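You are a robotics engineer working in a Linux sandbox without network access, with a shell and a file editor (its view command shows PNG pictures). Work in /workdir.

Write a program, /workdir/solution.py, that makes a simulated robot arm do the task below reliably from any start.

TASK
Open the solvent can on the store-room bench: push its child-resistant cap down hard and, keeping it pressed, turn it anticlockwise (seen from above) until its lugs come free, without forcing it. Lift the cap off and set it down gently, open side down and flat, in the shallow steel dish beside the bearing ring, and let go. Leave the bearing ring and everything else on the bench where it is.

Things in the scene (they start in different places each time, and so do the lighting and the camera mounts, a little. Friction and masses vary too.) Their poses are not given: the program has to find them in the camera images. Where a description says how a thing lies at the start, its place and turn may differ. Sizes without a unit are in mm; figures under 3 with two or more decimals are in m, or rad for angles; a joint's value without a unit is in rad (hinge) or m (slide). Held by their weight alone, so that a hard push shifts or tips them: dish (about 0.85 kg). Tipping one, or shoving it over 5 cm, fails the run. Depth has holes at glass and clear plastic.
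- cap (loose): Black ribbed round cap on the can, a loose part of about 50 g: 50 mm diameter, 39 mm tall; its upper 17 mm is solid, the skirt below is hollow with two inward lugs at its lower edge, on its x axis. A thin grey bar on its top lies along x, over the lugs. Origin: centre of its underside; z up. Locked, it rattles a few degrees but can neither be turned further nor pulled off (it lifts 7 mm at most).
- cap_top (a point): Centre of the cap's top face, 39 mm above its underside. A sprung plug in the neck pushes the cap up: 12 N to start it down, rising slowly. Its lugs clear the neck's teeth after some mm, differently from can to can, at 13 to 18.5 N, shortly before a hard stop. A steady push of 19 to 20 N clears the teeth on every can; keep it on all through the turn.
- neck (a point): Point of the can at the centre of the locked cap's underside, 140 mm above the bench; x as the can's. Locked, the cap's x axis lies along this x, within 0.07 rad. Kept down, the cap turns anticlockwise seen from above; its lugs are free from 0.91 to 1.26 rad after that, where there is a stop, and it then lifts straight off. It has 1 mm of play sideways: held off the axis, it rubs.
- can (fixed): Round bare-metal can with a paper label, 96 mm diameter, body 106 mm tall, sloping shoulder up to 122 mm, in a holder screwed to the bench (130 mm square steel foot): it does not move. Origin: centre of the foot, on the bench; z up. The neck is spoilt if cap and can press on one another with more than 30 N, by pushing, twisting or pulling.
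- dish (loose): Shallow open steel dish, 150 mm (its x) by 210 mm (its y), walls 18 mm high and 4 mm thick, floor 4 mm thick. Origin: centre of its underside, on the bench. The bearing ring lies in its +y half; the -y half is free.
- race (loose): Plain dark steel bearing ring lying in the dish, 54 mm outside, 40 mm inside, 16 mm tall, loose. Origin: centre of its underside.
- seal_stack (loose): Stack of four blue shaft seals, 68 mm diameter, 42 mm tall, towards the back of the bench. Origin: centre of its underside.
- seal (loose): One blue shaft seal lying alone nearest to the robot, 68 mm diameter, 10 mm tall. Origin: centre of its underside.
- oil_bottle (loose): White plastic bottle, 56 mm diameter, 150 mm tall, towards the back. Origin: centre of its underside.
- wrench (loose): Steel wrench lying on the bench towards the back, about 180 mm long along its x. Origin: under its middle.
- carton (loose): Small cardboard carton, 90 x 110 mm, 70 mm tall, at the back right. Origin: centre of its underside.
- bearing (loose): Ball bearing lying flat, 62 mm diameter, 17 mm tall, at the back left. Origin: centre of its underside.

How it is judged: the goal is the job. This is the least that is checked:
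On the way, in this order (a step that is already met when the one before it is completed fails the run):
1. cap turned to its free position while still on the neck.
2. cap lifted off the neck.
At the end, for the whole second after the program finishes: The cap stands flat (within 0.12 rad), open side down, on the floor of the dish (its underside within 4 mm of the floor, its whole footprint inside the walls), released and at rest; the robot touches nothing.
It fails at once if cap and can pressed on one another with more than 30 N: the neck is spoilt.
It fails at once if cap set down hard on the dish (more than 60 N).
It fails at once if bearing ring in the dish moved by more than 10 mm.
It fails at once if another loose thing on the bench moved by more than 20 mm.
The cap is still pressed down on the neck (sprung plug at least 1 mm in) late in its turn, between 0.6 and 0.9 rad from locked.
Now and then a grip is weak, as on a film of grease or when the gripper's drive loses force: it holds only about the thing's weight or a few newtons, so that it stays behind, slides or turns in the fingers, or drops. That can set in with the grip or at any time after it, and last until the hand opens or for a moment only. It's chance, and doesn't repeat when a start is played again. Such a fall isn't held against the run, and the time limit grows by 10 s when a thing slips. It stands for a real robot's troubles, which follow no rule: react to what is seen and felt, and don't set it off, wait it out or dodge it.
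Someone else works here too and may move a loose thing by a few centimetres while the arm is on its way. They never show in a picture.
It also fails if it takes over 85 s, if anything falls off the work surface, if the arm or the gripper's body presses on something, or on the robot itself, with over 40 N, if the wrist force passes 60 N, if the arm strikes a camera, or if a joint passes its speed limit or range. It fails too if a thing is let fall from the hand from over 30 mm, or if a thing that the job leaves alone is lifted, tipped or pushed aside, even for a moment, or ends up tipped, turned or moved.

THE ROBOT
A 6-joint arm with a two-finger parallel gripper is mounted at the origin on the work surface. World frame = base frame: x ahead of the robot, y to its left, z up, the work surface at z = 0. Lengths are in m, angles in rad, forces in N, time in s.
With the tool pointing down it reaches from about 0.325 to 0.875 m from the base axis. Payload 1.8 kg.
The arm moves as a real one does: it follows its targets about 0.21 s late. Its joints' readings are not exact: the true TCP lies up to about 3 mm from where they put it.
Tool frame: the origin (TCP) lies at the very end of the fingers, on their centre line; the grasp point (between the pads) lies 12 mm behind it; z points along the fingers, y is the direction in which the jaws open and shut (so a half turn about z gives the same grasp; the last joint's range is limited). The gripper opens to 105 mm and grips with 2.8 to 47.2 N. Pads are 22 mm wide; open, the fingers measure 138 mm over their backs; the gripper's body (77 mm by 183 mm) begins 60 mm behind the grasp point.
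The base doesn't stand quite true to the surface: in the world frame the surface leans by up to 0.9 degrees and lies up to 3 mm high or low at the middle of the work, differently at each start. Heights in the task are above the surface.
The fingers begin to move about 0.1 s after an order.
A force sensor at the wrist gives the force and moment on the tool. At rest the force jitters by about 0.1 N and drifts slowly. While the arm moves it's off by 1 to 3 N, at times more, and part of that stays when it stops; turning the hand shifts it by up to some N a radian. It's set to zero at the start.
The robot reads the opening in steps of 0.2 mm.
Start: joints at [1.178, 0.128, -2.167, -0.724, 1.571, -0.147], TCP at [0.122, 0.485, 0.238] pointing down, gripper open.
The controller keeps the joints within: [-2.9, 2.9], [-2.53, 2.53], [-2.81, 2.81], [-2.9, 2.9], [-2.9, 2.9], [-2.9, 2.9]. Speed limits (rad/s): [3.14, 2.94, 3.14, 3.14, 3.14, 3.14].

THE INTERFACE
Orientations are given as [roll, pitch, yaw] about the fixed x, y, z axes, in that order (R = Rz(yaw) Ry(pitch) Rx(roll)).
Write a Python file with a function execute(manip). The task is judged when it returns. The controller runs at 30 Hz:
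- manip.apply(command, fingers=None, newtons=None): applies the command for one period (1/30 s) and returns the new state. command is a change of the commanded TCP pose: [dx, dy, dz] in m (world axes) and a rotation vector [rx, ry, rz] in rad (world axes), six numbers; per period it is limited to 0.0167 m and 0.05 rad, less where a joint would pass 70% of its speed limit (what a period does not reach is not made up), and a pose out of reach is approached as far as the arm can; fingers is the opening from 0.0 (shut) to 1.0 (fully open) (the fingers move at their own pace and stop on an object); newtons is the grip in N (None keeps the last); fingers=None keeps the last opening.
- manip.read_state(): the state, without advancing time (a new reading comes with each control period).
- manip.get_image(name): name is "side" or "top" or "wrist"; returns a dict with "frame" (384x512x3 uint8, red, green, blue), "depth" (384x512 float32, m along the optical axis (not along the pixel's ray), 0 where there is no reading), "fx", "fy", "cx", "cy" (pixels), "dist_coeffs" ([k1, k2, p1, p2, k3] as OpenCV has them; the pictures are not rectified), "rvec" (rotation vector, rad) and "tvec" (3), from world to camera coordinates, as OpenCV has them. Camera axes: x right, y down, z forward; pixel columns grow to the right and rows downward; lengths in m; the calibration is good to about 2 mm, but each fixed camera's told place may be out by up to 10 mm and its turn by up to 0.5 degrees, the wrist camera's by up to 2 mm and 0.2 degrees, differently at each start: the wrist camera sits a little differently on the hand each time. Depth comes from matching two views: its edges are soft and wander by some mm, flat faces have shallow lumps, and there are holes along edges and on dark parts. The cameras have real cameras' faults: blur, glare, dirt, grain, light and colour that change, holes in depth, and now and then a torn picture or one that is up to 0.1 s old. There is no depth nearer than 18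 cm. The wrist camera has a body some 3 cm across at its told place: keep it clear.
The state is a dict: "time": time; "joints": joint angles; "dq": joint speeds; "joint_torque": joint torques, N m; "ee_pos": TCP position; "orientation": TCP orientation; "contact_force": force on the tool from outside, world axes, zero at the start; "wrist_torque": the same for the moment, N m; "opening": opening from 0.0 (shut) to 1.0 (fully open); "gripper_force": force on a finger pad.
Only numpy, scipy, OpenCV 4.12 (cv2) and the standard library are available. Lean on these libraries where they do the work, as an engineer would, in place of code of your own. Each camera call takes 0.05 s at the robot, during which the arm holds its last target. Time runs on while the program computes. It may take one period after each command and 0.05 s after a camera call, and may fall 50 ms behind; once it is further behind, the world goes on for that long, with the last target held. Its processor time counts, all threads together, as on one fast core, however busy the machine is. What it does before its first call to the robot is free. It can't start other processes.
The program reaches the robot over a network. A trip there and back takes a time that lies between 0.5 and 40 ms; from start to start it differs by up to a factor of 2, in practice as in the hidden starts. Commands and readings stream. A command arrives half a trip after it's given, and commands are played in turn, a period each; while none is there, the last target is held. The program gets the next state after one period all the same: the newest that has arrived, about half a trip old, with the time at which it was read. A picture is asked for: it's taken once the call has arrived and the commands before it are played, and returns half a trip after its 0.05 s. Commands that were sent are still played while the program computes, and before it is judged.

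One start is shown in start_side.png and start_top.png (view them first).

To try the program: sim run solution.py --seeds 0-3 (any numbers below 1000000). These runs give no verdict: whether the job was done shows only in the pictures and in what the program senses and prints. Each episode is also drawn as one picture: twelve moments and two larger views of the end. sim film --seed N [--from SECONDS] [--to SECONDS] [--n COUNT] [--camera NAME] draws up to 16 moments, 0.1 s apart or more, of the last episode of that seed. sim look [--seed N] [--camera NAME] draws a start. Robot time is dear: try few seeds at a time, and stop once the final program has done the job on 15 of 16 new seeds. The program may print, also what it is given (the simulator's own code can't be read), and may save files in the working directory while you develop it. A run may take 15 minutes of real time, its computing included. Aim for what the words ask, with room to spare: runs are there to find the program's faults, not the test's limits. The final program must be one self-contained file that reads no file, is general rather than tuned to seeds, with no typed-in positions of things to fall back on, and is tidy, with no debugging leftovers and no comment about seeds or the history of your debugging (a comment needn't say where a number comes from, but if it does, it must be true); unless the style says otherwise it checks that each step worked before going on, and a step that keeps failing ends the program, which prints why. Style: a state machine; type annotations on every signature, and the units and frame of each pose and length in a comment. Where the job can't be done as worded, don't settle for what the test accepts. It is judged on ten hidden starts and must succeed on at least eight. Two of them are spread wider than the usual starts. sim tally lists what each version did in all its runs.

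View /workdir/start_side.png

View /workdir/start_top.png

```bash
cd /workdir; ls -la; sim --help; sim run --help; sim film --help; sim look --help; nproc; python3 -c "import cv2,scipy,numpy;print(cv2.__version__,scipy.__version__,numpy.__version__)"; python3 -c "import matplotlib"
```

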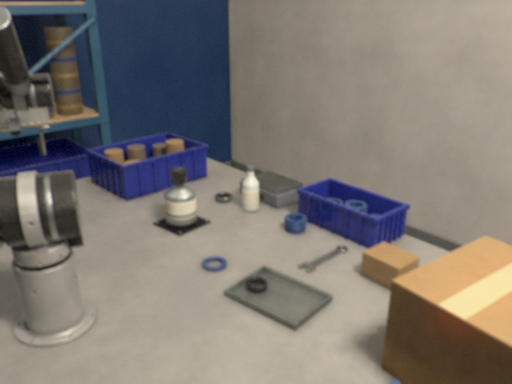

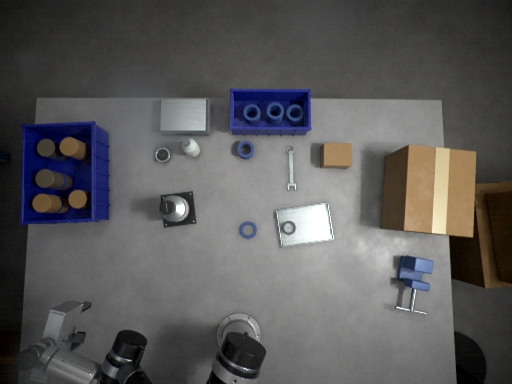

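```text
total 484
drwxr-xr-x  3 agent agent   4096 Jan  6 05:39 .
drwxr-xr-x 23 root  root    4096 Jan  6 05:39 ..
drwxr-xr-x  2 agent agent   4096 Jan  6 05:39 pics
-rw-r--r--  1 agent agent 232105 Jan  1  1970 start_side.png
-rw-r--r--  1 agent agent 247594 Jan  1  1970 start_top.png
usage: sim [-h] {run,look,film,tally} ...

positional arguments:
  {run,look,film,tally}

options:
  -h, --help            show this help message and exit
usage: sim run [-h] [--seeds SEEDS] [--film] program

positional arguments:
  program

options:
  -h, --help     show this help message and exit
  --seeds SEEDS
  --film
usage: sim film [-h] [--seed SEED] [--from START] [--to STOP] [--n N]
                [--camera CAMERA]

options:
  -h, --help       show this help message and exit
  --seed SEED
  --from START
  --to STOP
  --n N
  --camera CAMERA
usage: sim look [-h] [--seed SEED] [--camera CAMERA]

options:
  -h, --help       show this help message and exit
  --seed SEED
  --camera CAMERA
4
4.12.0 1.16.1 2.3.5
Traceback (most recent call last):
  File "<string>", line 1, in <module>
    import matplotlib
ModuleNotFoundError: No module named 'matplotlib'
```

```bash
cd /workdir; for s in 1 2 3 4 5 6; do sim look --seed $s --camera top; done; sim look --seed 1 --camera wrist; ls pics; sim tally
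```

```text
picture: /workdir/pics/look_1.png
picture: /workdir/pics/look_2.png
picture: /workdir/pics/look_3.png
picture: /workdir/pics/look_4.png
picture: /workdir/pics/look_5.png
picture: /workdir/pics/look_6.png
picture: /workdir/pics/look_7.png
look_1.png
look_2.png
look_3.png
look_4.png
look_5.png
look_6.png
look_7.png
no runs yet
```

```bash
cd /workdir; python3 -c "
import cv2,numpy as np
im=[cv2.imread(f'pics/look_{i}.png') for i in range(1,8)]
print([i.shape for i in im])
cv2.imwrite('m.png',np.vstack([np.hstack(im[:3]),np.hstack(im[3:6])]))"
```

View /workdir/m.png

View /workdir/pics/look_7.png

```text
[(384, 512, 3), (384, 512, 3), (384, 512, 3), (384, 512, 3), (384, 512, 3), (384, 512, 3), (384, 512, 3)]
```

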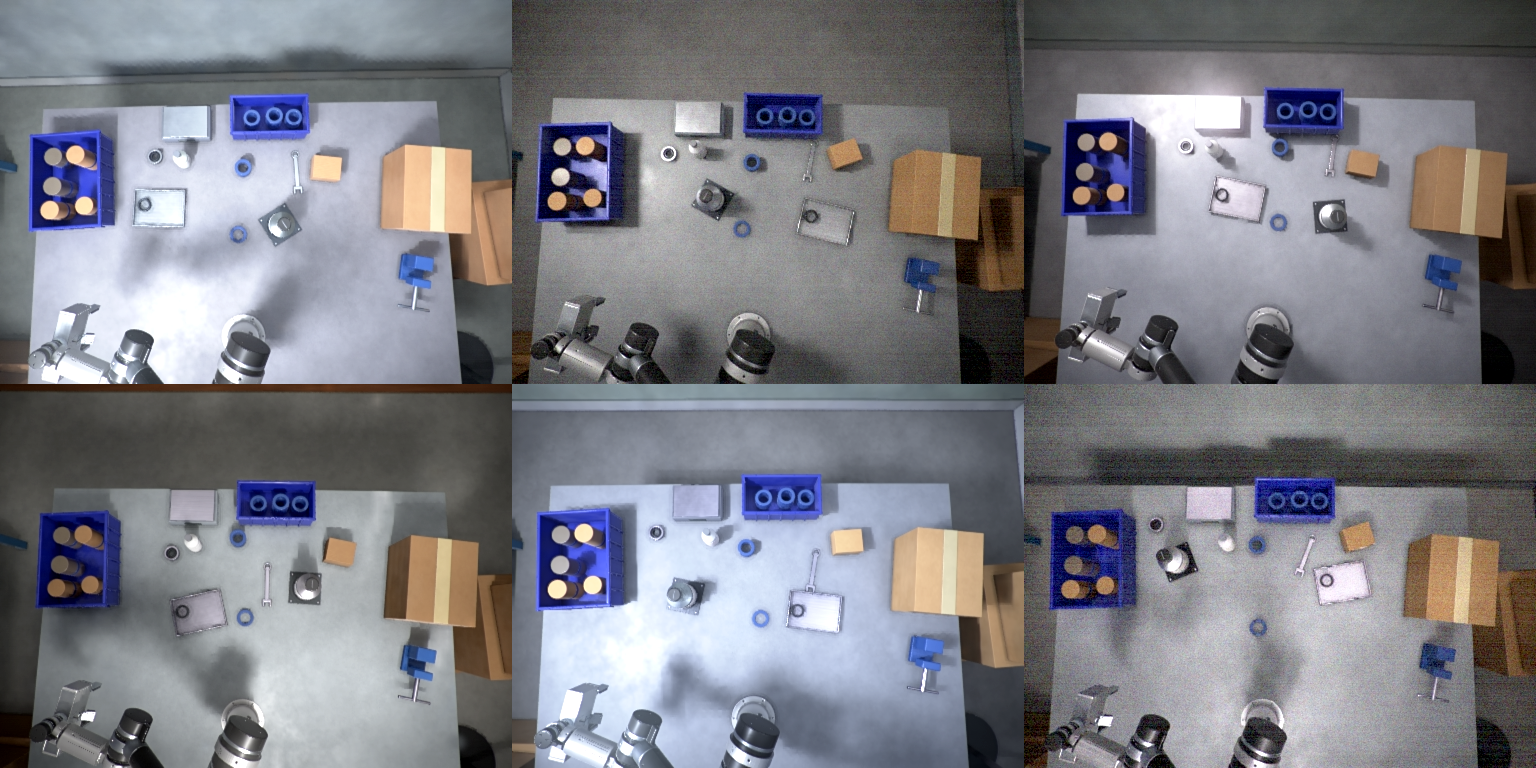

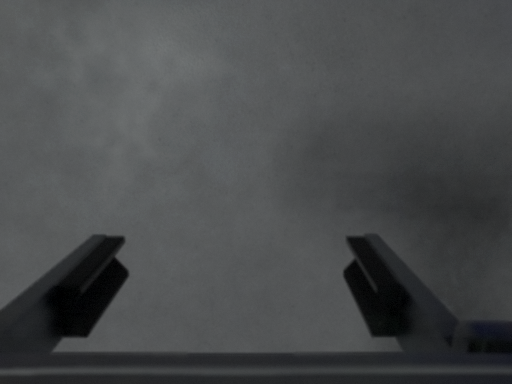

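```bash
cd /workdir; mkdir -p d; cat > ex1.py <<'E'
import numpy as np, pickle, time
from scipy.spatial.transform import Rotation as Ro
def execute(m):
    s=m.read_state(); print(s)
    D={'s0':s,'log':[],'w':[]}
    for n in('top','side','wrist'):
        D[n]=[m.get_image(n) for _ in range(3)]
    w=D['wrist'][0]
    R=Ro.from_rotvec(np.ravel(w['rvec'])).as_matrix(); C=-R.T@np.ravel(w['tvec'])
    Rt=Ro.from_euler('xyz',s['orientation'])
    print('cam in tool',Rt.inv().apply(C-s['ee_pos']),Rt.as_matrix().T@R.T)
    for n in('top','side','wrist'): print({k:v for k,v in D[n][0].items() if k not in('frame','depth')})
    p=np.array(s['ee_pos']); Rc=Rt
    def go(q,Rq,T):
        nonlocal p,Rc
        n=int(T*30); dp=np.array(q)-p; dr=(Rq*Rc.inv()).as_rotvec()
        u=np.linspace(0,1,n+1); u=u**3*(10-15*u+6*u*u)
        for k,a in enumerate(np.diff(u)): D['log'].append((p+dp*u[k+1],m.apply(np.r_[dp*a,dr*a])))
        p=np.array(q);Rc=Rq
        for _ in range(25): D['log'].append((p,m.apply(np.zeros(6))))
        s=m.read_state(); print(q,np.round(s['ee_pos'],4),np.round(s['orientation'],3),np.round(s['joints'],2),np.round(s['contact_force'],2))
        D['w'].append((s,[m.get_image('wrist') for _ in range(3)]))
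    y0=s['orientation'][2]
    Rd=lambda y:Ro.from_euler('xyz',[np.pi,0,y])
    go([.2,.42,.36],Rd(y0),1.5)
    for y in(.22,-.22):
        go([.45,y,.3],Rd(y0-1.32),2.5)
    pickle.dump(D,open('d/ex1_%d.pkl'%(int(abs(D['top'][0]['tvec'][0])*1e6)),'wb'))
E
sim run ex1.py --seeds 1-2; ls d
```

```text
seed 1: ran (11.93 s)
  peaks (forces smoothed over 0.04 s; joint_speed as a share of its limit): {'wrist_N': 0.61, 'joint_speed': 0.23}
  printed:
    {'time': 0.0, 'joints': array([ 1.17830975,  0.12881074, -2.16789493, -0.72374954,  1.57081082,
           -0.14669495]), 'dq': array([-4.95358960e-04,  9.07258269e-05, -1.26251400e-03, -7.86158368e-04,
            1.57289145e-03,  1.24433682e-03]), 'joint_torque': array([-2.17597186e-01, -2.55175112e+01,  1.27483892e+01, -3.29958459e+00,
           -3.62589294e-03,  1.11925483e-02]), 'ee_pos': array([0.12142455, 0.48444683, 0.23758131]), 'orientation': array([-3.14126262e+00,  2.13448623e-03,  1.32500505e+00]), 'contact_force': array([0., 0., 0.]), 'wrist_torque': array([0.00690342, 0.00460202, 0.00260129]), 'gripper_force': 0.0, 'opening': 1.0005410022779044}
    cam in tool [ 0.07479346  0.00849034 -0.15388417] [[ 3.28994978e-04 -9.61962542e-01 -2.73181186e-01]
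     [ 9.99999944e-01  2.99196607e-04  1.50738900e-04]
     [-6.32702915e-05 -2.73181220e-01  9.61962586e-01]]
    {'fx': 314.064, 'fy': 313.624, 'cx': 254.132, 'cy': 191.652, 'dist_coeffs': array([-0.05533,  0.06123, -0.00026,  0.00124, -0.02078]), 'rvec': array([ 2.14800291, -2.1918886 ,  0.10146696]), 'tvec': array([-0.02920858,  0.56316684,  1.23255817])}
    {'fx': 491.6266666666666, 'fy': 491.6266666666666, 'cx': 260.72666666666663, 'cy': 203.44666666666666, 'dist_coeffs': array([-0.0057,  0.    ,  0.    ,  0.    ,  0.    ]), 'rvec': array([ 1.87429654, -0.75462549,  0.44299104]), 'tvec': array([-0.44229922,  0.26113073,  1.10303467])}
    {'fx': 350.5706666666667, 'fy': 351.584, 'cx': 255.5, 'cy': 191.5, 'dist_coeffs': array([-0.063,  0.06 ,  0.   ,  0.   ,  0.   ]), 'rvec': array([-2.84293409,  0.35062573,  0.04958986]), 'tvec': array([-0.00852282,  0.44466021,  0.53432764])}
    [0.2, 0.42, 0.36] [0.2003 0.4205 0.3609] [ 3.141e+00 -2.000e-03  1.325e+00] [ 0.97 -0.13 -1.99 -0.29  1.57 -0.36] [-0.11  0.17 -0.02]
    [0.45, 0.22, 0.3] [0.4502 0.2205 0.3009] [ 3.141e+00 -2.000e-03  5.000e-03] [ 0.31  0.03 -2.05 -0.5   1.57  0.3 ] [-1.06  0.1   0.05]
    [0.45, -0.22, 0.3] [ 0.4502 -0.2194  0.3009] [ 3.141e+00 -2.000e-03  5.000e-03] [-0.6   0.02 -2.05 -0.5   1.57 -0.61] [-0.76  0.17  0.03]
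seed 2: ran (11.84 s)
  peaks (forces smoothed over 0.04 s; joint_speed as a share of its limit): {'wrist_N': 0.61, 'joint_speed': 0.23}
  printed:
    {'time': 0.0, 'joints': array([ 1.17831424,  0.12882535, -2.16787764, -0.72374071,  1.57079537,
           -0.14668681]), 'dq': array([-0.00041112, -0.000631  ,  0.00086729,  0.0009728 ,  0.00080437,
           -0.0013497 ]), 'joint_torque': array([ 4.38045199e-02, -2.60438079e+01,  1.25975726e+01, -3.28862329e+00,
           -7.74407971e-03, -8.78299067e-03]), 'ee_pos': array([0.12142735, 0.48445066, 0.23757996]), 'orientation': array([-3.14127702e+00,  2.14283600e-03,  1.32500139e+00]), 'contact_force': array([0., 0., 0.]), 'wrist_torque': array([-0.00010598,  0.00100292,  0.00075629]), 'gripper_force': 0.0, 'opening': 1.0005410022779044}
    cam in tool [ 0.07479199  0.00849624 -0.15388361] [[ 3.23652931e-04 -9.61963787e-01 -2.73176808e-01]
     [ 9.99999946e-01  2.96951062e-04  1.39092135e-04]
     [-5.26814537e-05 -2.73176838e-01  9.61963831e-01]]
    {'fx': 314.064, 'fy': 313.624, 'cx': 254.132, 'cy': 191.652, 'dist_coeffs': array([-0.05533,  0.06123, -0.00026,  0.00124, -0.02078]), 'rvec': array([ 2.1878218 , -2.15596163,  0.13389379]), 'tvec': array([-0.06842024,  0.57292145,  1.23293071])}
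    {'fx': 491.6266666666666, 'fy': 491.6266666666666, 'cx': 260.72666666666663, 'cy': 203.44666666666666, 'dist_coeffs': array([-0.0057,  0.    ,  0.    ,  0.    ,  0.    ]), 'rvec': array([ 1.87740693, -0.73014292,  0.48615549]), 'tvec': array([-0.46254421,  0.25332223,  1.10029961])}
    {'fx': 350.5706666666667, 'fy': 351.584, 'cx': 255.5, 'cy': 191.5, 'dist_coeffs': array([-0.063,  0.06 ,  0.   ,  0.   ,  0.   ]), 'rvec': array([-2.84292842,  0.35063878,  0.04958683]), 'tvec': array([-0.00852489,  0.44466295,  0.53432815])}
    [0.2, 0.42, 0.36] [0.2003 0.4205 0.3609] [ 3.141e+00 -2.000e-03  1.325e+00] [ 0.97 -0.13 -1.99 -0.29  1.57 -0.36] [ 0.17  0.03 -0.13]
    [0.45, 0.22, 0.3] [0.4502 0.2205 0.3009] [ 3.141e+00 -2.000e-03  5.000e-03] [ 0.31  0.03 -2.05 -0.5   1.57  0.3 ] [-0.28 -0.15 -0.04]
    [0.45, -0.22, 0.3] [ 0.4502 -0.2195  0.3009] [ 3.141e+00 -2.000e-03  5.000e-03] [-0.6   0.02 -2.05 -0.5   1.57 -0.61] [-0.27 -0.22 -0.02]
seed 1 drawn, picture: /workdir/pics/film_2_1.png
seed 2 drawn, picture: /workdir/pics/film_2_2.png
2 run
ex1_29208.pkl
ex1_68420.pkl
```

```bash
cd /workdir; cat > viz.py <<'E'
import numpy as np,cv2,pickle
def cloud(im):
    K=np.array([[im['fx'],0,im['cx']],[0,im['fy'],im['cy']],[0,0,1]])
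    u,v=np.meshgrid(np.arange(512.),np.arange(384.))
    n=cv2.undistortPoints(np.stack([u,v],-1).reshape(-1,1,2),K,np.array(im['dist_coeffs'])).reshape(384,512,2)
    r=np.dstack([n,np.ones((384,512))]); R=cv2.Rodrigues(np.array(im['rvec']))[0]
    P=(r*im['depth'][...,None]-im['tvec'])@R; P[im['depth']==0]=np.nan
    return P
def hm(z,lo,hi):
    c=cv2.applyColorMap(np.uint8(np.clip((np.nan_to_num(z)-lo)/(hi-lo),0,1)*255),cv2.COLORMAP_TURBO); c[np.isnan(z)]=0; return c
def row(im):
    z=cloud(im)[...,2]
    return np.hstack([im['frame'][...,::-1],hm(z,-.02,.2),hm(z,-.015,.03)])
E
python3 -c "
from viz import *
for i,f in enumerate(['29208','68420']):
    D=pickle.load(open(f'd/ex1_{f}.pkl','rb'))
    cv2.imwrite(f'm{i}.png',np.vstack([row(D['top'][0]),row(D['side'][0]),row(D['w'][1][1][0]),row(D['w'][2][1][0])]))
for p,s in D['log'][140:175]: print(round(s['time'],3),np.round((s['ee_pos']-p)*1e3,2),np.round(s['contact_force'],2),np.round(s['wrist_torque'],3))
"
```

View /workdir/m0.png

View /workdir/m1.png

```text
5.708 [-8.51  5.71  2.45] [ 0.68 -0.51  0.14] [-0.017 -0.031 -0.011]
5.742 [-7.    4.8   1.99] [ 0.35 -0.65  0.18] [-0.017 -0.029 -0.006]
5.775 [-5.66  4.    1.6 ] [-0.01 -0.65  0.39] [-0.018 -0.03  -0.008]
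5.808 [-4.48  3.28  1.3 ] [-0.03 -0.2  -0.46] [-0.023 -0.026 -0.007]
5.842 [-3.47  2.69  1.09] [-0.24 -0.27  0.33] [-0.02  -0.032 -0.006]
5.875 [-2.66  2.21  0.96] [-0.05 -0.67  0.13] [-0.014 -0.016 -0.009]
5.908 [-1.96  1.69  0.91] [-0.03 -0.77  0.22] [-0.022 -0.029 -0.012]
5.942 [-1.46  1.39  0.89] [-0.47 -0.34 -0.03] [-0.012 -0.021 -0.005]
5.975 [-1.06  1.2   0.93] [-0.36 -0.04 -0.03] [-0.013 -0.022 -0.012]
6.008 [-0.79  1.07  0.96] [-0.39 -0.24  0.03] [-0.004 -0.023 -0.003]
6.042 [-0.58  0.98  1.01] [-0.27  0.03  0.11] [-0.009 -0.013 -0.007]
6.075 [-0.43  0.92  1.05] [-0.4  -0.21  0.27] [-0.014 -0.02  -0.011]
6.108 [-0.31  0.9   1.08] [-0.34 -0.13  0.02] [-0.006 -0.015 -0.003]
6.142 [-0.22  0.87  1.1 ] [-0.44 -0.12  0.02] [-0.007 -0.013 -0.007]
6.175 [-0.12  0.71  1.11] [-0.25 -0.14  0.21] [-0.022 -0.015 -0.005]
6.208 [-0.05  0.68  1.09] [-0.32 -0.14  0.03] [-0.014 -0.012 -0.006]
6.242 [-0.01  0.65  1.08] [-0.38 -0.17  0.02] [-0.003 -0.016  0.01 ]
6.275 [0.03 0.64 1.06] [-0.28 -0.22 -0.01] [-0.011 -0.012 -0.012]
6.308 [0.05 0.63 1.02] [-0.36 -0.04 -0.06] [-0.015 -0.012 -0.003]
6.342 [0.08 0.62 1.01] [-0.28 -0.13  0.01] [-0.014 -0.008 -0.01 ]
6.375 [0.1  0.61 0.99] [-0.25 -0.1  -0.  ] [-0.014 -0.015  0.004]
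6.408 [0.12 0.59 0.98] [-0.31 -0.3  -0.08] [-0.01  -0.002 -0.01 ]
6.442 [0.14 0.59 0.96] [-0.28 -0.11  0.1 ] [-0.013 -0.006  0.008]
6.475 [0.16 0.57 0.94] [-0.27 -0.15  0.04] [-0.008 -0.014 -0.006]
6.508 [0.17 0.56 0.95] [-0.32 -0.15  0.07] [-0.007 -0.021 -0.008]
6.542 [0.17 0.55 0.92] [-0.17 -0.22  0.02] [-0.007 -0.013 -0.013]
6.575 [0.18 0.55 0.93] [-0.23 -0.29 -0.12] [-0.002 -0.016 -0.006]
6.608 [0.19 0.55 0.92] [-0.27 -0.26 -0.12] [-0.014 -0.012  0.002]
6.642 [0.2  0.53 0.91] [-0.3  -0.2   0.05] [-0.008 -0.008 -0.004]
6.675 [0.2  0.53 0.91] [-0.28 -0.15 -0.04] [-0.01  -0.019 -0.005]
6.967 [0.21 0.54 0.9 ] [-0.28 -0.23 -0.01] [-0.014 -0.015 -0.011]
7.0 [0.22 0.61 0.92] [-0.27 -0.12 -0.03] [-0.011 -0.011 -0.   ]
7.033 [0.21 0.79 0.91] [-0.32 -0.13 -0.04] [-0.01  -0.013 -0.005]
7.067 [0.23 1.14 0.92] [-0.22 -0.28  0.02] [-0.015 -0.01  -0.01 ]
7.1 [0.23 1.7  0.92] [-0.38 -0.16  0.  ] [-0.006 -0.007 -0.009]
```

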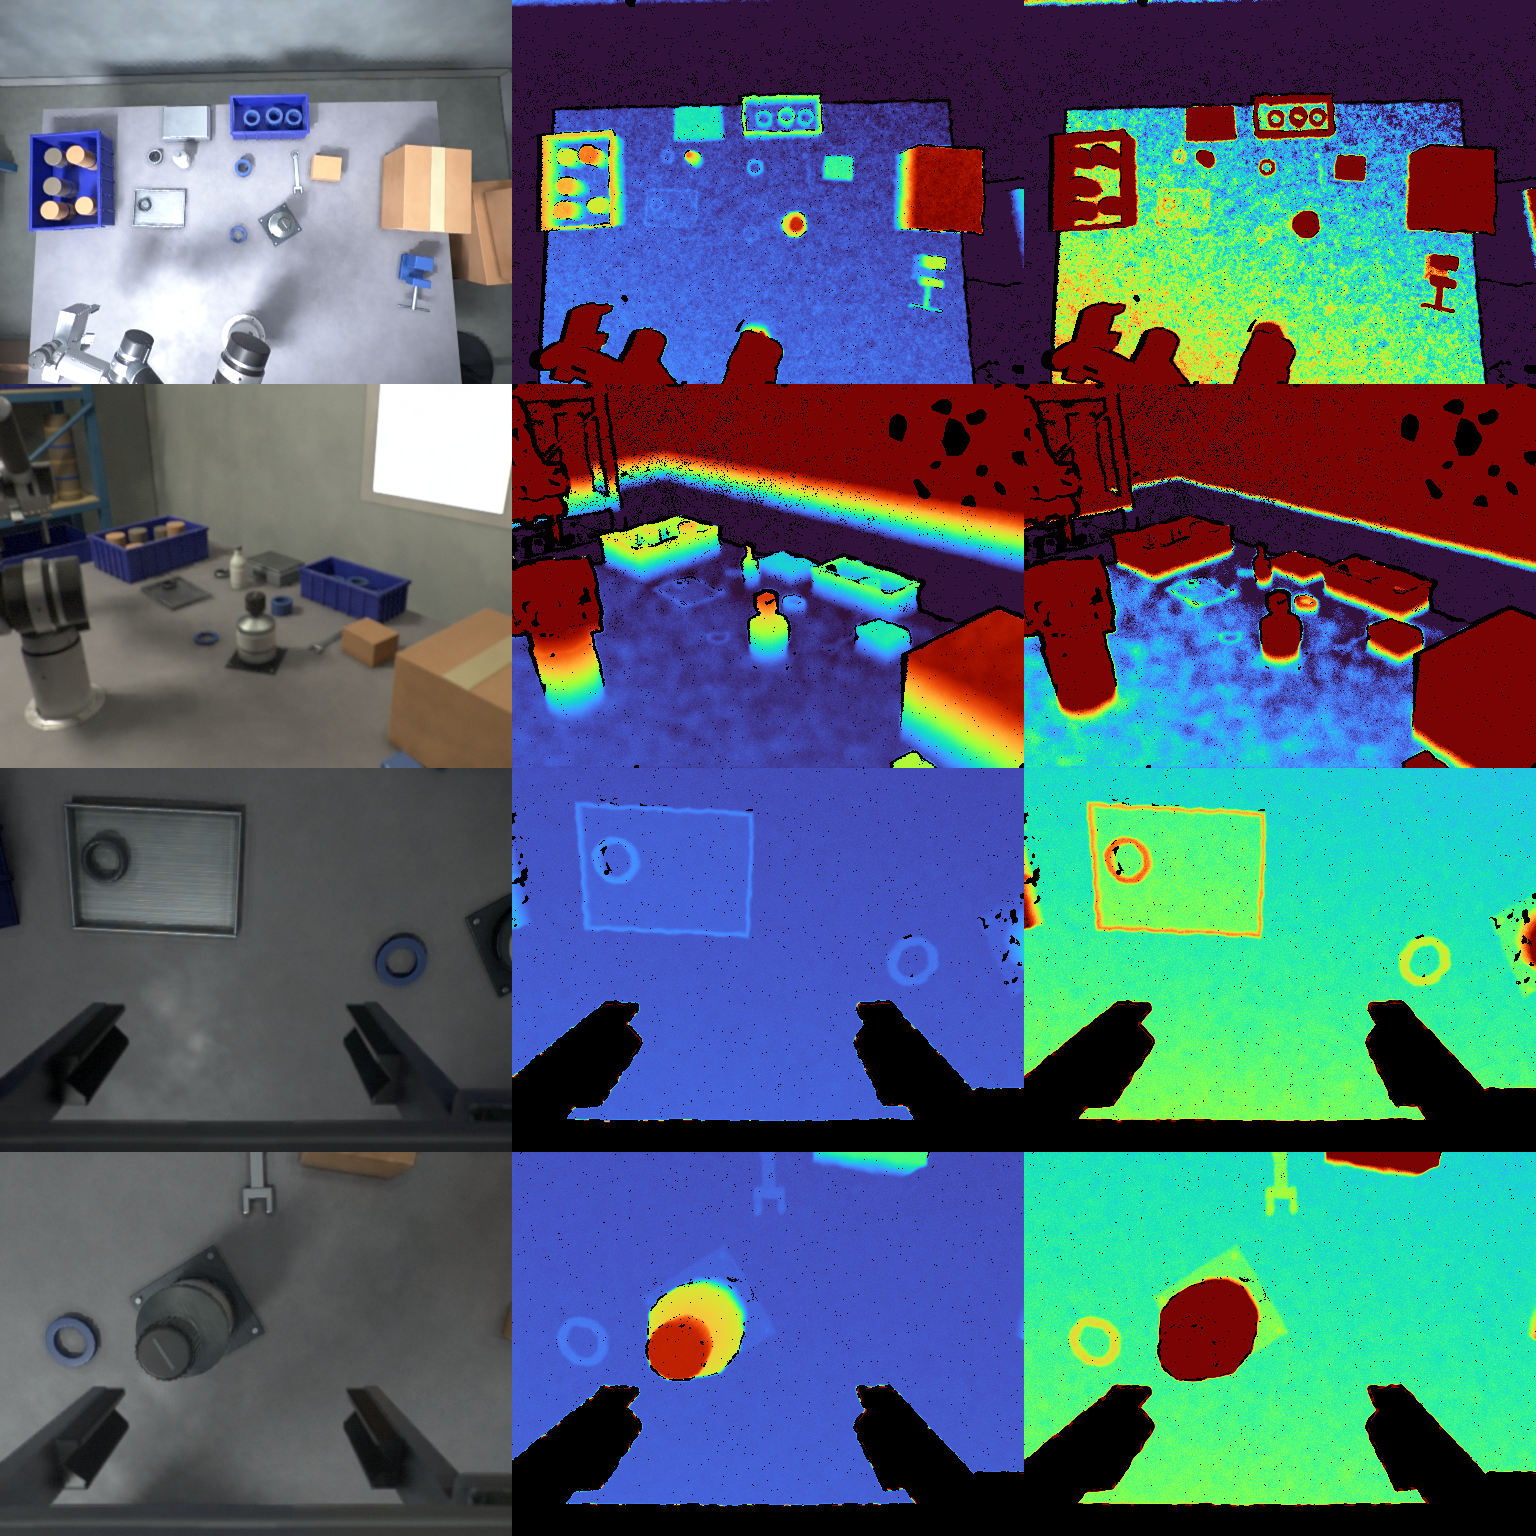

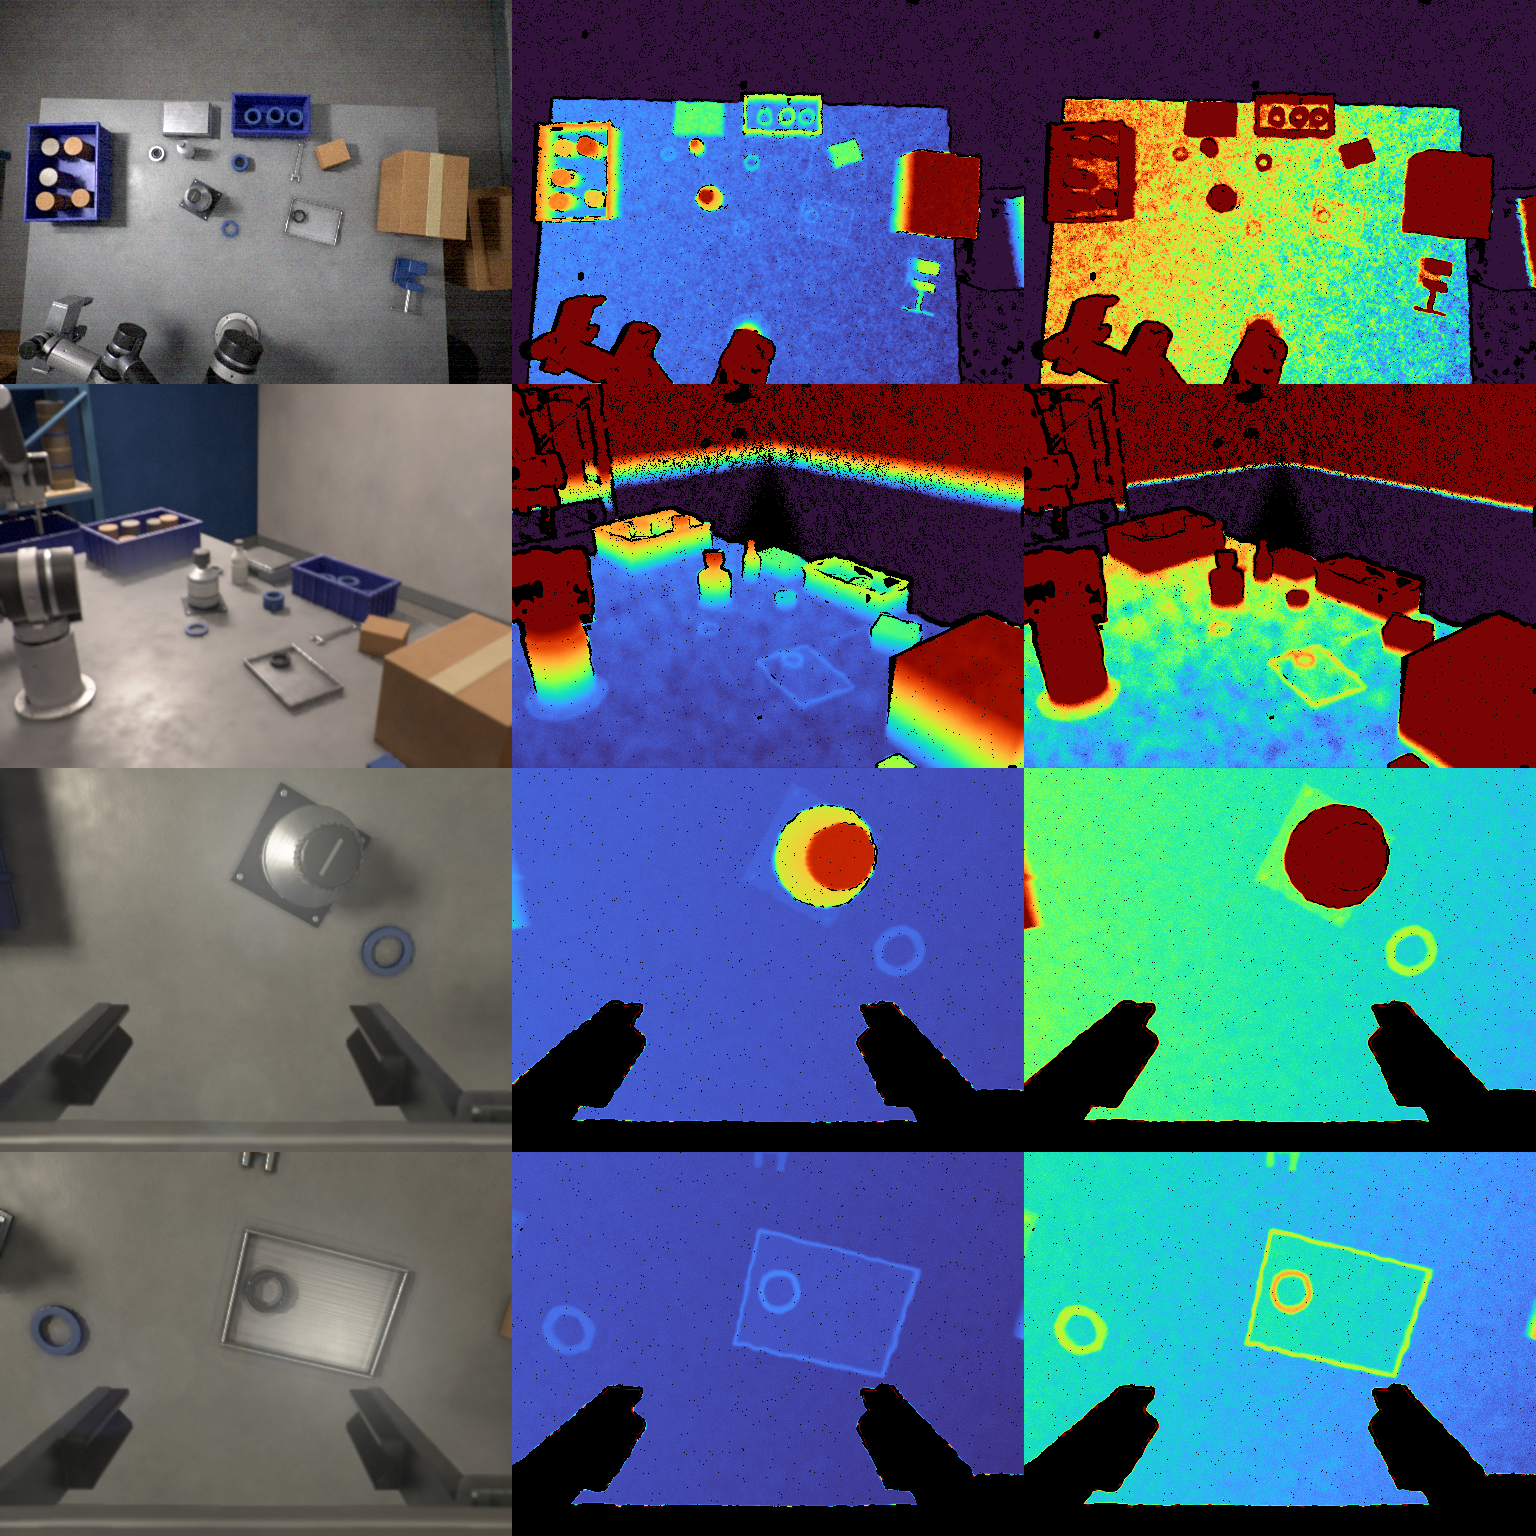

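```bash
cd /workdir; cat > p1.py <<'E'
"""Open the solvent can (push the cap down, turn it) and stand the cap in the dish.

Units: m, rad, N and s throughout. Poses are in the world (robot base) frame unless a
comment says otherwise. A "height" is measured from the bench plane that the cameras see.
"""
from dataclasses import dataclass
from enum import Enum, auto
from typing import Any, Callable, Optional

import cv2
import numpy as np
from scipy import ndimage
from scipy.optimize import least_squares
from scipy.spatial.transform import Rotation

Array = np.ndarray

# Sizes of things, m, in their own frames.
CAP_RADIUS = 0.025
CAP_HEIGHT = 0.039
NECK_HEIGHT = 0.140                        # underside of the locked cap
CAN_RADIUS = 0.048
SHOULDER_HEIGHT = 0.114                    # halfway up the can's shoulder
DISH_HALF = np.array([0.073, 0.103])       # centre to the middle of the walls, dish x and y
DISH_FLOOR = 0.004
DISH_WALL = 0.018
RING_RADIUS = 0.027

# The robot.
PERIOD = 1 / 30                            # s
FULL_OPENING = 0.105                       # m between the pads
REACH = (0.325, 0.875)                     # m from the base axis, tool down
MAP_LOW = np.array([0.15, -0.65])          # m, world xy: corners of the bench area that is mapped
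MAP_HIGH = np.array([0.98, 0.65])


# ---------------------------------------------------------------- perception

def wrap(angle: float, period: float = 2 * np.pi) -> float:
    """The angle (rad) brought within half a period (rad) of zero."""
    return (angle + period / 2) % period - period / 2


def rot2(angle: float) -> Array:
    """Planar rotation matrix; angle in rad, anticlockwise."""
    return np.array([[np.cos(angle), -np.sin(angle)], [np.sin(angle), np.cos(angle)]])


@dataclass
class Bench:
    """The bench plane z = a x + b y + c (m, world)."""
    abc: Array

    @staticmethod
    def fit(points: Array) -> "Bench":
        """Trimmed least squares through those points (m, world) that lie near z = 0."""
        points = points[::13]
        design = np.c_[points[:, :2], np.ones(len(points))]
        abc = np.zeros(3)
        for band in (0.035, 0.012, 0.006, 0.003, 0.002, 0.002):        # m
            near = np.abs(points[:, 2] - design @ abc) < band
            if near.sum() > 100:
                abc = np.linalg.lstsq(design[near], points[near, 2], rcond=None)[0]
        return Bench(abc)

    @property
    def up(self) -> Array:
        """Unit normal, world axes."""
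        normal = np.r_[-self.abc[:2], 1.0]
        return normal / np.linalg.norm(normal)

    def point(self, xy: Array, height: float) -> Array:
        """World point (m) at a height (m) over world xy (m)."""
        return np.r_[xy[:2], xy[:2] @ self.abc[:2] + self.abc[2] + height]

    def height(self, points: Array) -> Array:
        """Heights (m) of world points (m)."""
        return points[..., 2] - points[..., :2] @ self.abc[:2] - self.abc[2]

    def tool_down(self, yaw: float) -> Rotation:
        """Tool orientation (world) square to the bench, with its x at a world yaw (rad)."""
        lean = Rotation.from_rotvec(np.cross([0, 0, 1], self.up))
        return lean * Rotation.from_euler("xyz", [np.pi, 0, yaw])


class View:
    """The median of three pictures from a camera at rest, which outvotes a torn one."""

    _rays: dict[str, Array] = {}           # per camera: each pixel's ray at depth 1, camera frame

    def __init__(self, manip: Any, name: str) -> None:
        shots = [manip.get_image(name) for _ in range(3)]
        shot = shots[-1]
        self.matrix = np.array([[shot["fx"], 0, shot["cx"]], [0, shot["fy"], shot["cy"]], [0, 0, 1]])
        self.distortion = np.asarray(shot["dist_coeffs"], float)
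        self.rvec = np.ravel(shot["rvec"]).astype(float)               # rad, world to camera
        self.tvec = np.ravel(shot["tvec"]).astype(float)               # m, world to camera
        if name not in self._rays:
            rows, columns = np.indices(shot["depth"].shape, dtype=np.float32)
            pixels = np.dstack([columns, rows]).reshape(-1, 1, 2)
            rays = cv2.undistortPoints(pixels, self.matrix, self.distortion)
            self._rays[name] = cv2.convertPointsToHomogeneous(rays)[:, 0]
        greys = [cv2.cvtColor(s["frame"], cv2.COLOR_RGB2GRAY) for s in shots]
        self.grey = np.sort(greys, axis=0)[1].astype(np.float32)
        depth = np.sort([s["depth"] for s in shots], axis=0)[1].ravel()
        seen = depth > 0
        in_camera = self._rays[name][seen] * depth[seen, None]
        self.points = (in_camera - self.tvec) @ cv2.Rodrigues(self.rvec)[0]    # m, world
        self.bench = Bench.fit(self.points)
        self.heights = self.bench.height(self.points)                  # m

    def brightness(self, points: Array) -> Array:
        """Grey values at which world points (m, shape ... x 3) appear."""
        pixels = cv2.projectPoints(points.reshape(-1, 3), self.rvec, self.tvec,
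                                   self.matrix, self.distortion)[0][:, 0]
        return ndimage.map_coordinates(self.grey, pixels.T[::-1], order=1).reshape(points.shape[:-1])

    def height_map(self, low: Array, high: Array, cell: float) -> Array:
        """Mean height (m) per cell (m) between world xy corners (m), as [x, y]; NaN if unseen."""
        shape = np.ceil((high - low) / cell).astype(int)
        index = np.rint((self.points[:, :2] - low) / cell).astype(int)
        inside = np.all((index >= 0) & (index < shape), axis=1)
        flat = np.ravel_multi_index(index[inside].T, shape)
        count = np.bincount(flat, minlength=shape.prod())
        total = np.bincount(flat, self.heights[inside], minlength=shape.prod())
        return np.where(count > 0, total / np.maximum(count, 1), np.nan).reshape(shape)


def cell_offsets(extent: float, cell: float) -> Array:
    """xy offsets (m) from the centre of a square template reaching out by extent (m)."""
    steps = np.arange(-int(extent / cell), int(extent / cell) + 1) * cell
    return np.dstack(np.meshgrid(steps, steps, indexing="ij"))


def correlate(image: Array, template: Array) -> Array:
    """Correlation of a map with a centred template."""
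    return cv2.filter2D(image.astype(np.float32), -1, template.astype(np.float32),
                        borderType=cv2.BORDER_CONSTANT)


def best_peaks(score: Array, cell: float) -> list[Array]:
    """World xy (m) of the three best separate peaks in a score over the mapped area."""
    peaks = np.argwhere(score == ndimage.maximum_filter(score, int(0.2 / cell)))
    return [MAP_LOW + cell * peak for peak in peaks[np.argsort(-score[tuple(peaks.T)])[:3]]]


def guess_cans(top: View) -> list[Array]:
    """Likely places of the can (m, world xy), best first: cap, shoulder, then open bench."""
    cell = 0.005                           # m
    heights = top.height_map(MAP_LOW, MAP_HIGH, cell)
    radius = np.linalg.norm(cell_offsets(0.09, cell), axis=2)
    parts = [(np.abs(heights - NECK_HEIGHT - CAP_HEIGHT) < 0.018, radius < CAP_RADIUS),
             (np.abs(heights - SHOULDER_HEIGHT) < 0.025, (radius > CAP_RADIUS) & (radius < CAN_RADIUS))]
    around = (radius > CAN_RADIUS + 0.012) & (radius < 0.09)
    score = sum(correlate(found, zone / zone.sum()) for found, zone in parts)
    return best_peaks(score - 2 * correlate(heights > 0.05, around / around.sum()), cell)


def rim_distance(local: Array) -> Array:
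    """Signed distance (m, outwards) from the middle of the walls to dish-frame xy points (m)."""
    return np.max(np.abs(local) - DISH_HALF, axis=-1)


def match_rim(heights: Array, cell: float, yaws: Array) -> Array:
    """For each dish yaw (rad, world) and map cell: how far (m) a rim there stands out."""
    low = np.abs(heights) < 0.03
    low &= ~ndimage.binary_dilation(heights > 0.03, iterations=3)
    relief = np.where(low, heights, 0.0)
    level = cv2.blur(relief, (9, 9)) / np.maximum(cv2.blur(low.astype(float), (9, 9)), 0.01)
    relief = np.where(low, np.clip(relief - level, -0.008, 0.008), 0.0)
    offsets = cell_offsets(0.135, cell)
    rims = [np.exp(-(rim_distance(offsets @ rot2(yaw)) / 0.005) ** 2) for yaw in yaws]
    return np.array([correlate(relief, rim / rim.sum()) for rim in rims])


def guess_dishes(views: list[View]) -> list[Array]:
    """Likely places of the dish (m, world xy), best first."""
    cell = 0.005                           # m
    yaws = np.linspace(0, np.pi, 36, endpoint=False)
    scores = [match_rim(view.height_map(MAP_LOW, MAP_HIGH, cell), cell, yaws) for view in views]
    slack = np.ones((5, 5), np.uint8)      # cells by which the cameras may disagree
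    return best_peaks(sum(cv2.dilate(score.max(axis=0), slack) for score in scores), cell)


@dataclass
class Dish:
    centre: Array                          # m, world xy
    yaw: float                             # rad, world; the ring lies towards dish +y

    def local(self, points: Array) -> Array:
        """Dish-frame xy (m) of world points (m)."""
        return (points[..., :2] - self.centre) @ rot2(self.yaw)

    @property
    def spot(self) -> Array:
        """Where the cap belongs (m, world xy): in the free half, clear of walls and ring."""
        return self.centre + rot2(self.yaw) @ [0.0, -0.042]


def find_dish(view: View, near: Array, known: Optional[Dish]) -> Optional[Dish]:
    """Fit the dish's rim in a wrist view around world xy `near` (m).

    With `known`, an earlier fit, a part of the rim is enough and the ring need not show.
    """
    cell = 0.004                           # m
    low = near - 0.24
    yaws = np.linspace(0, np.pi, 45) if known is None else known.yaw + np.linspace(-0.5, 0.5, 15)
    score = match_rim(view.height_map(low, near + 0.24, cell), cell, yaws)
    turn, *index = np.unravel_index(score.argmax(), score.shape)
    dish = Dish(low + cell * np.array(index), yaws[turn])
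    raised = view.points[(view.heights > 0.009) & (view.heights < DISH_WALL + 0.006)]
    for band in (0.010, 0.006):            # m
        rim = raised[np.abs(rim_distance(dish.local(raised))) < band]
        if len(rim) < 100:
            return None
        start = np.r_[dish.centre, dish.yaw]
        fit = least_squares(lambda q: np.r_[rim_distance(Dish(q[:2], q[2]).local(rim[::3])), q - start],
                            start, loss="soft_l1", f_scale=0.002, max_nfev=15).x
        dish = Dish(fit[:2], fit[2])

    # Walls of both directions must show, or the fit could slide along them.
    local = dish.local(rim)
    across = np.argmax(np.abs(local) - DISH_HALF, axis=1)
    lengths = [0.005 * len(np.unique(np.rint(local[(across == k) & (local[:, k] * side > 0), 1 - k] / 0.005)))
               for k in (0, 1) for side in (-1, 1)]                    # m seen of each wall
    if min(max(lengths[:2]), max(lengths[2:])) < 0.05 or sum(lengths) < (0.2 if known else 0.45):
        return None
    if known is None:
        local = dish.local(raised)
        ring = local[rim_distance(local) < -0.010]
        if len(ring) < 40:
            return None
        if np.median(ring[:, 1]) < 0:
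            dish.yaw += np.pi
    return dish


def find_cap_top(view: View, near: Array, height: float) -> Optional[Array]:
    """Centre (m, world) of an upright cap's top face, at about a height (m) near world xy (m)."""
    points = view.points[np.abs(view.heights - height) < 0.012]
    centre = near[:2]
    for radius in (0.06, 0.04, 0.033, 0.033):                          # m
        face = points[np.linalg.norm(points[:, :2] - centre, axis=1) < radius]
        if len(face) < 150:
            return None
        centre = face[:, :2].mean(axis=0)
    level = np.median(face[:, 2])
    face = face[np.abs(face[:, 2] - level) < 0.003]
    outline = cv2.moments(cv2.convexHull(np.float32(1000 * (face[:, :2] - centre))))    # mm
    if abs(np.sqrt(outline["m00"] / np.pi) / 1000 - CAP_RADIUS) > 0.004:
        return None
    return np.r_[centre + np.array([outline["m10"], outline["m01"]]) / outline["m00"] / 1000, level]


def find_bar(view: View, top: Array) -> Optional[float]:
    """World yaw (rad, modulo pi) of the grey bar on the cap whose top centre is `top` (m, world)."""
    cell = 0.0005                          # m
    offsets = cell_offsets(0.02, cell)
    patch = view.brightness(top + np.dstack([offsets, np.zeros(offsets.shape[:2])]))
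    middle = len(patch) // 2
    contrast = []
    for degrees in range(180):
        turn = cv2.getRotationMatrix2D((middle, middle), -degrees, 1.0)
        along_x = cv2.warpAffine(patch, turn, patch.shape)[middle - 26:middle + 27]
        ridge = -ndimage.gaussian_filter1d(along_x.mean(axis=0), 2.5, order=2, truncate=6.0)
        contrast.append(ridge[middle - 8:middle + 9].max())
    contrast = ndimage.gaussian_filter1d(contrast, 2.0, mode="wrap")
    best = int(contrast.argmax())
    if contrast[best] < 2 * np.roll(contrast, -best)[40:141].max():
        return None
    return np.radians(best)
E
cat > t1.py <<'E'
from p1 import *
import pickle,time
class M:
    def __init__(s,l): s.l=list(l)
    def get_image(s,n): return s.l.pop(0)
for f in['29208','68420']:
    D=pickle.load(open(f'd/ex1_{f}.pkl','rb'))
    t=time.process_time()
    top=View(M(D['top']),'top'); side=View(M(D['side']),'side'); print(time.process_time()-t)
    c=guess_cans(top); d=guess_dishes([top,side]); print(time.process_time()-t,c,d,guess_dishes([top])[0],guess_dishes([side])[0])
    for s,w in D['w'][1:]:
        t=time.process_time();v=View(M(w),'wrist'); cap=find_cap_top(v,c[0],.179)
        print(v.bench.abc,find_dish(v,d[0],None),cap,cap is not None and (find_bar(v,cap),v.bench.height(cap)),time.process_time()-t)
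E
python3 t1.py
```

```text
0.23372969999999993
0.7001676199999999 [array([ 0.43 , -0.145]), array([0.535, 0.585]), array([0.695, 0.27 ])] [array([0.515, 0.345]), array([0.515, 0.35 ]), array([0.515, 0.34 ])] [0.495 0.34 ] [0.53 0.35]
[-0.01456253  0.00325269  0.0065946 ] Dish(centre=array([0.51115411, 0.33715209]), yaw=np.float64(6.233338673982978)) None False 0.31160259599999995
[-0.01150752  0.00310763  0.00703907] None [ 0.43935295 -0.15279801  0.18018054] (np.float64(0.5061454830783556), np.float64(0.17867217430683413)) 0.36744818999999973
0.15673774299999987
0.6240756030000001 [array([0.54, 0.16]), array([0.55, 0.58]), array([ 0.675, -0.63 ])] [array([ 0.46, -0.29]), array([ 0.455, -0.3  ]), array([ 0.455, -0.29 ])] [ 0.465 -0.31 ] [ 0.47 -0.3 ]
[ 0.00143254  0.01209171 -0.00252855] None [0.52824626 0.15572405 0.17905716] (np.float64(2.6354471705114375), np.float64(0.17894599935879588)) 0.299259175
[ 0.00465307  0.01197947 -0.0032543 ] Dish(centre=array([ 0.44828266, -0.30079266]), yaw=np.float64(6.054676653107524)) None False 0.317850226
```

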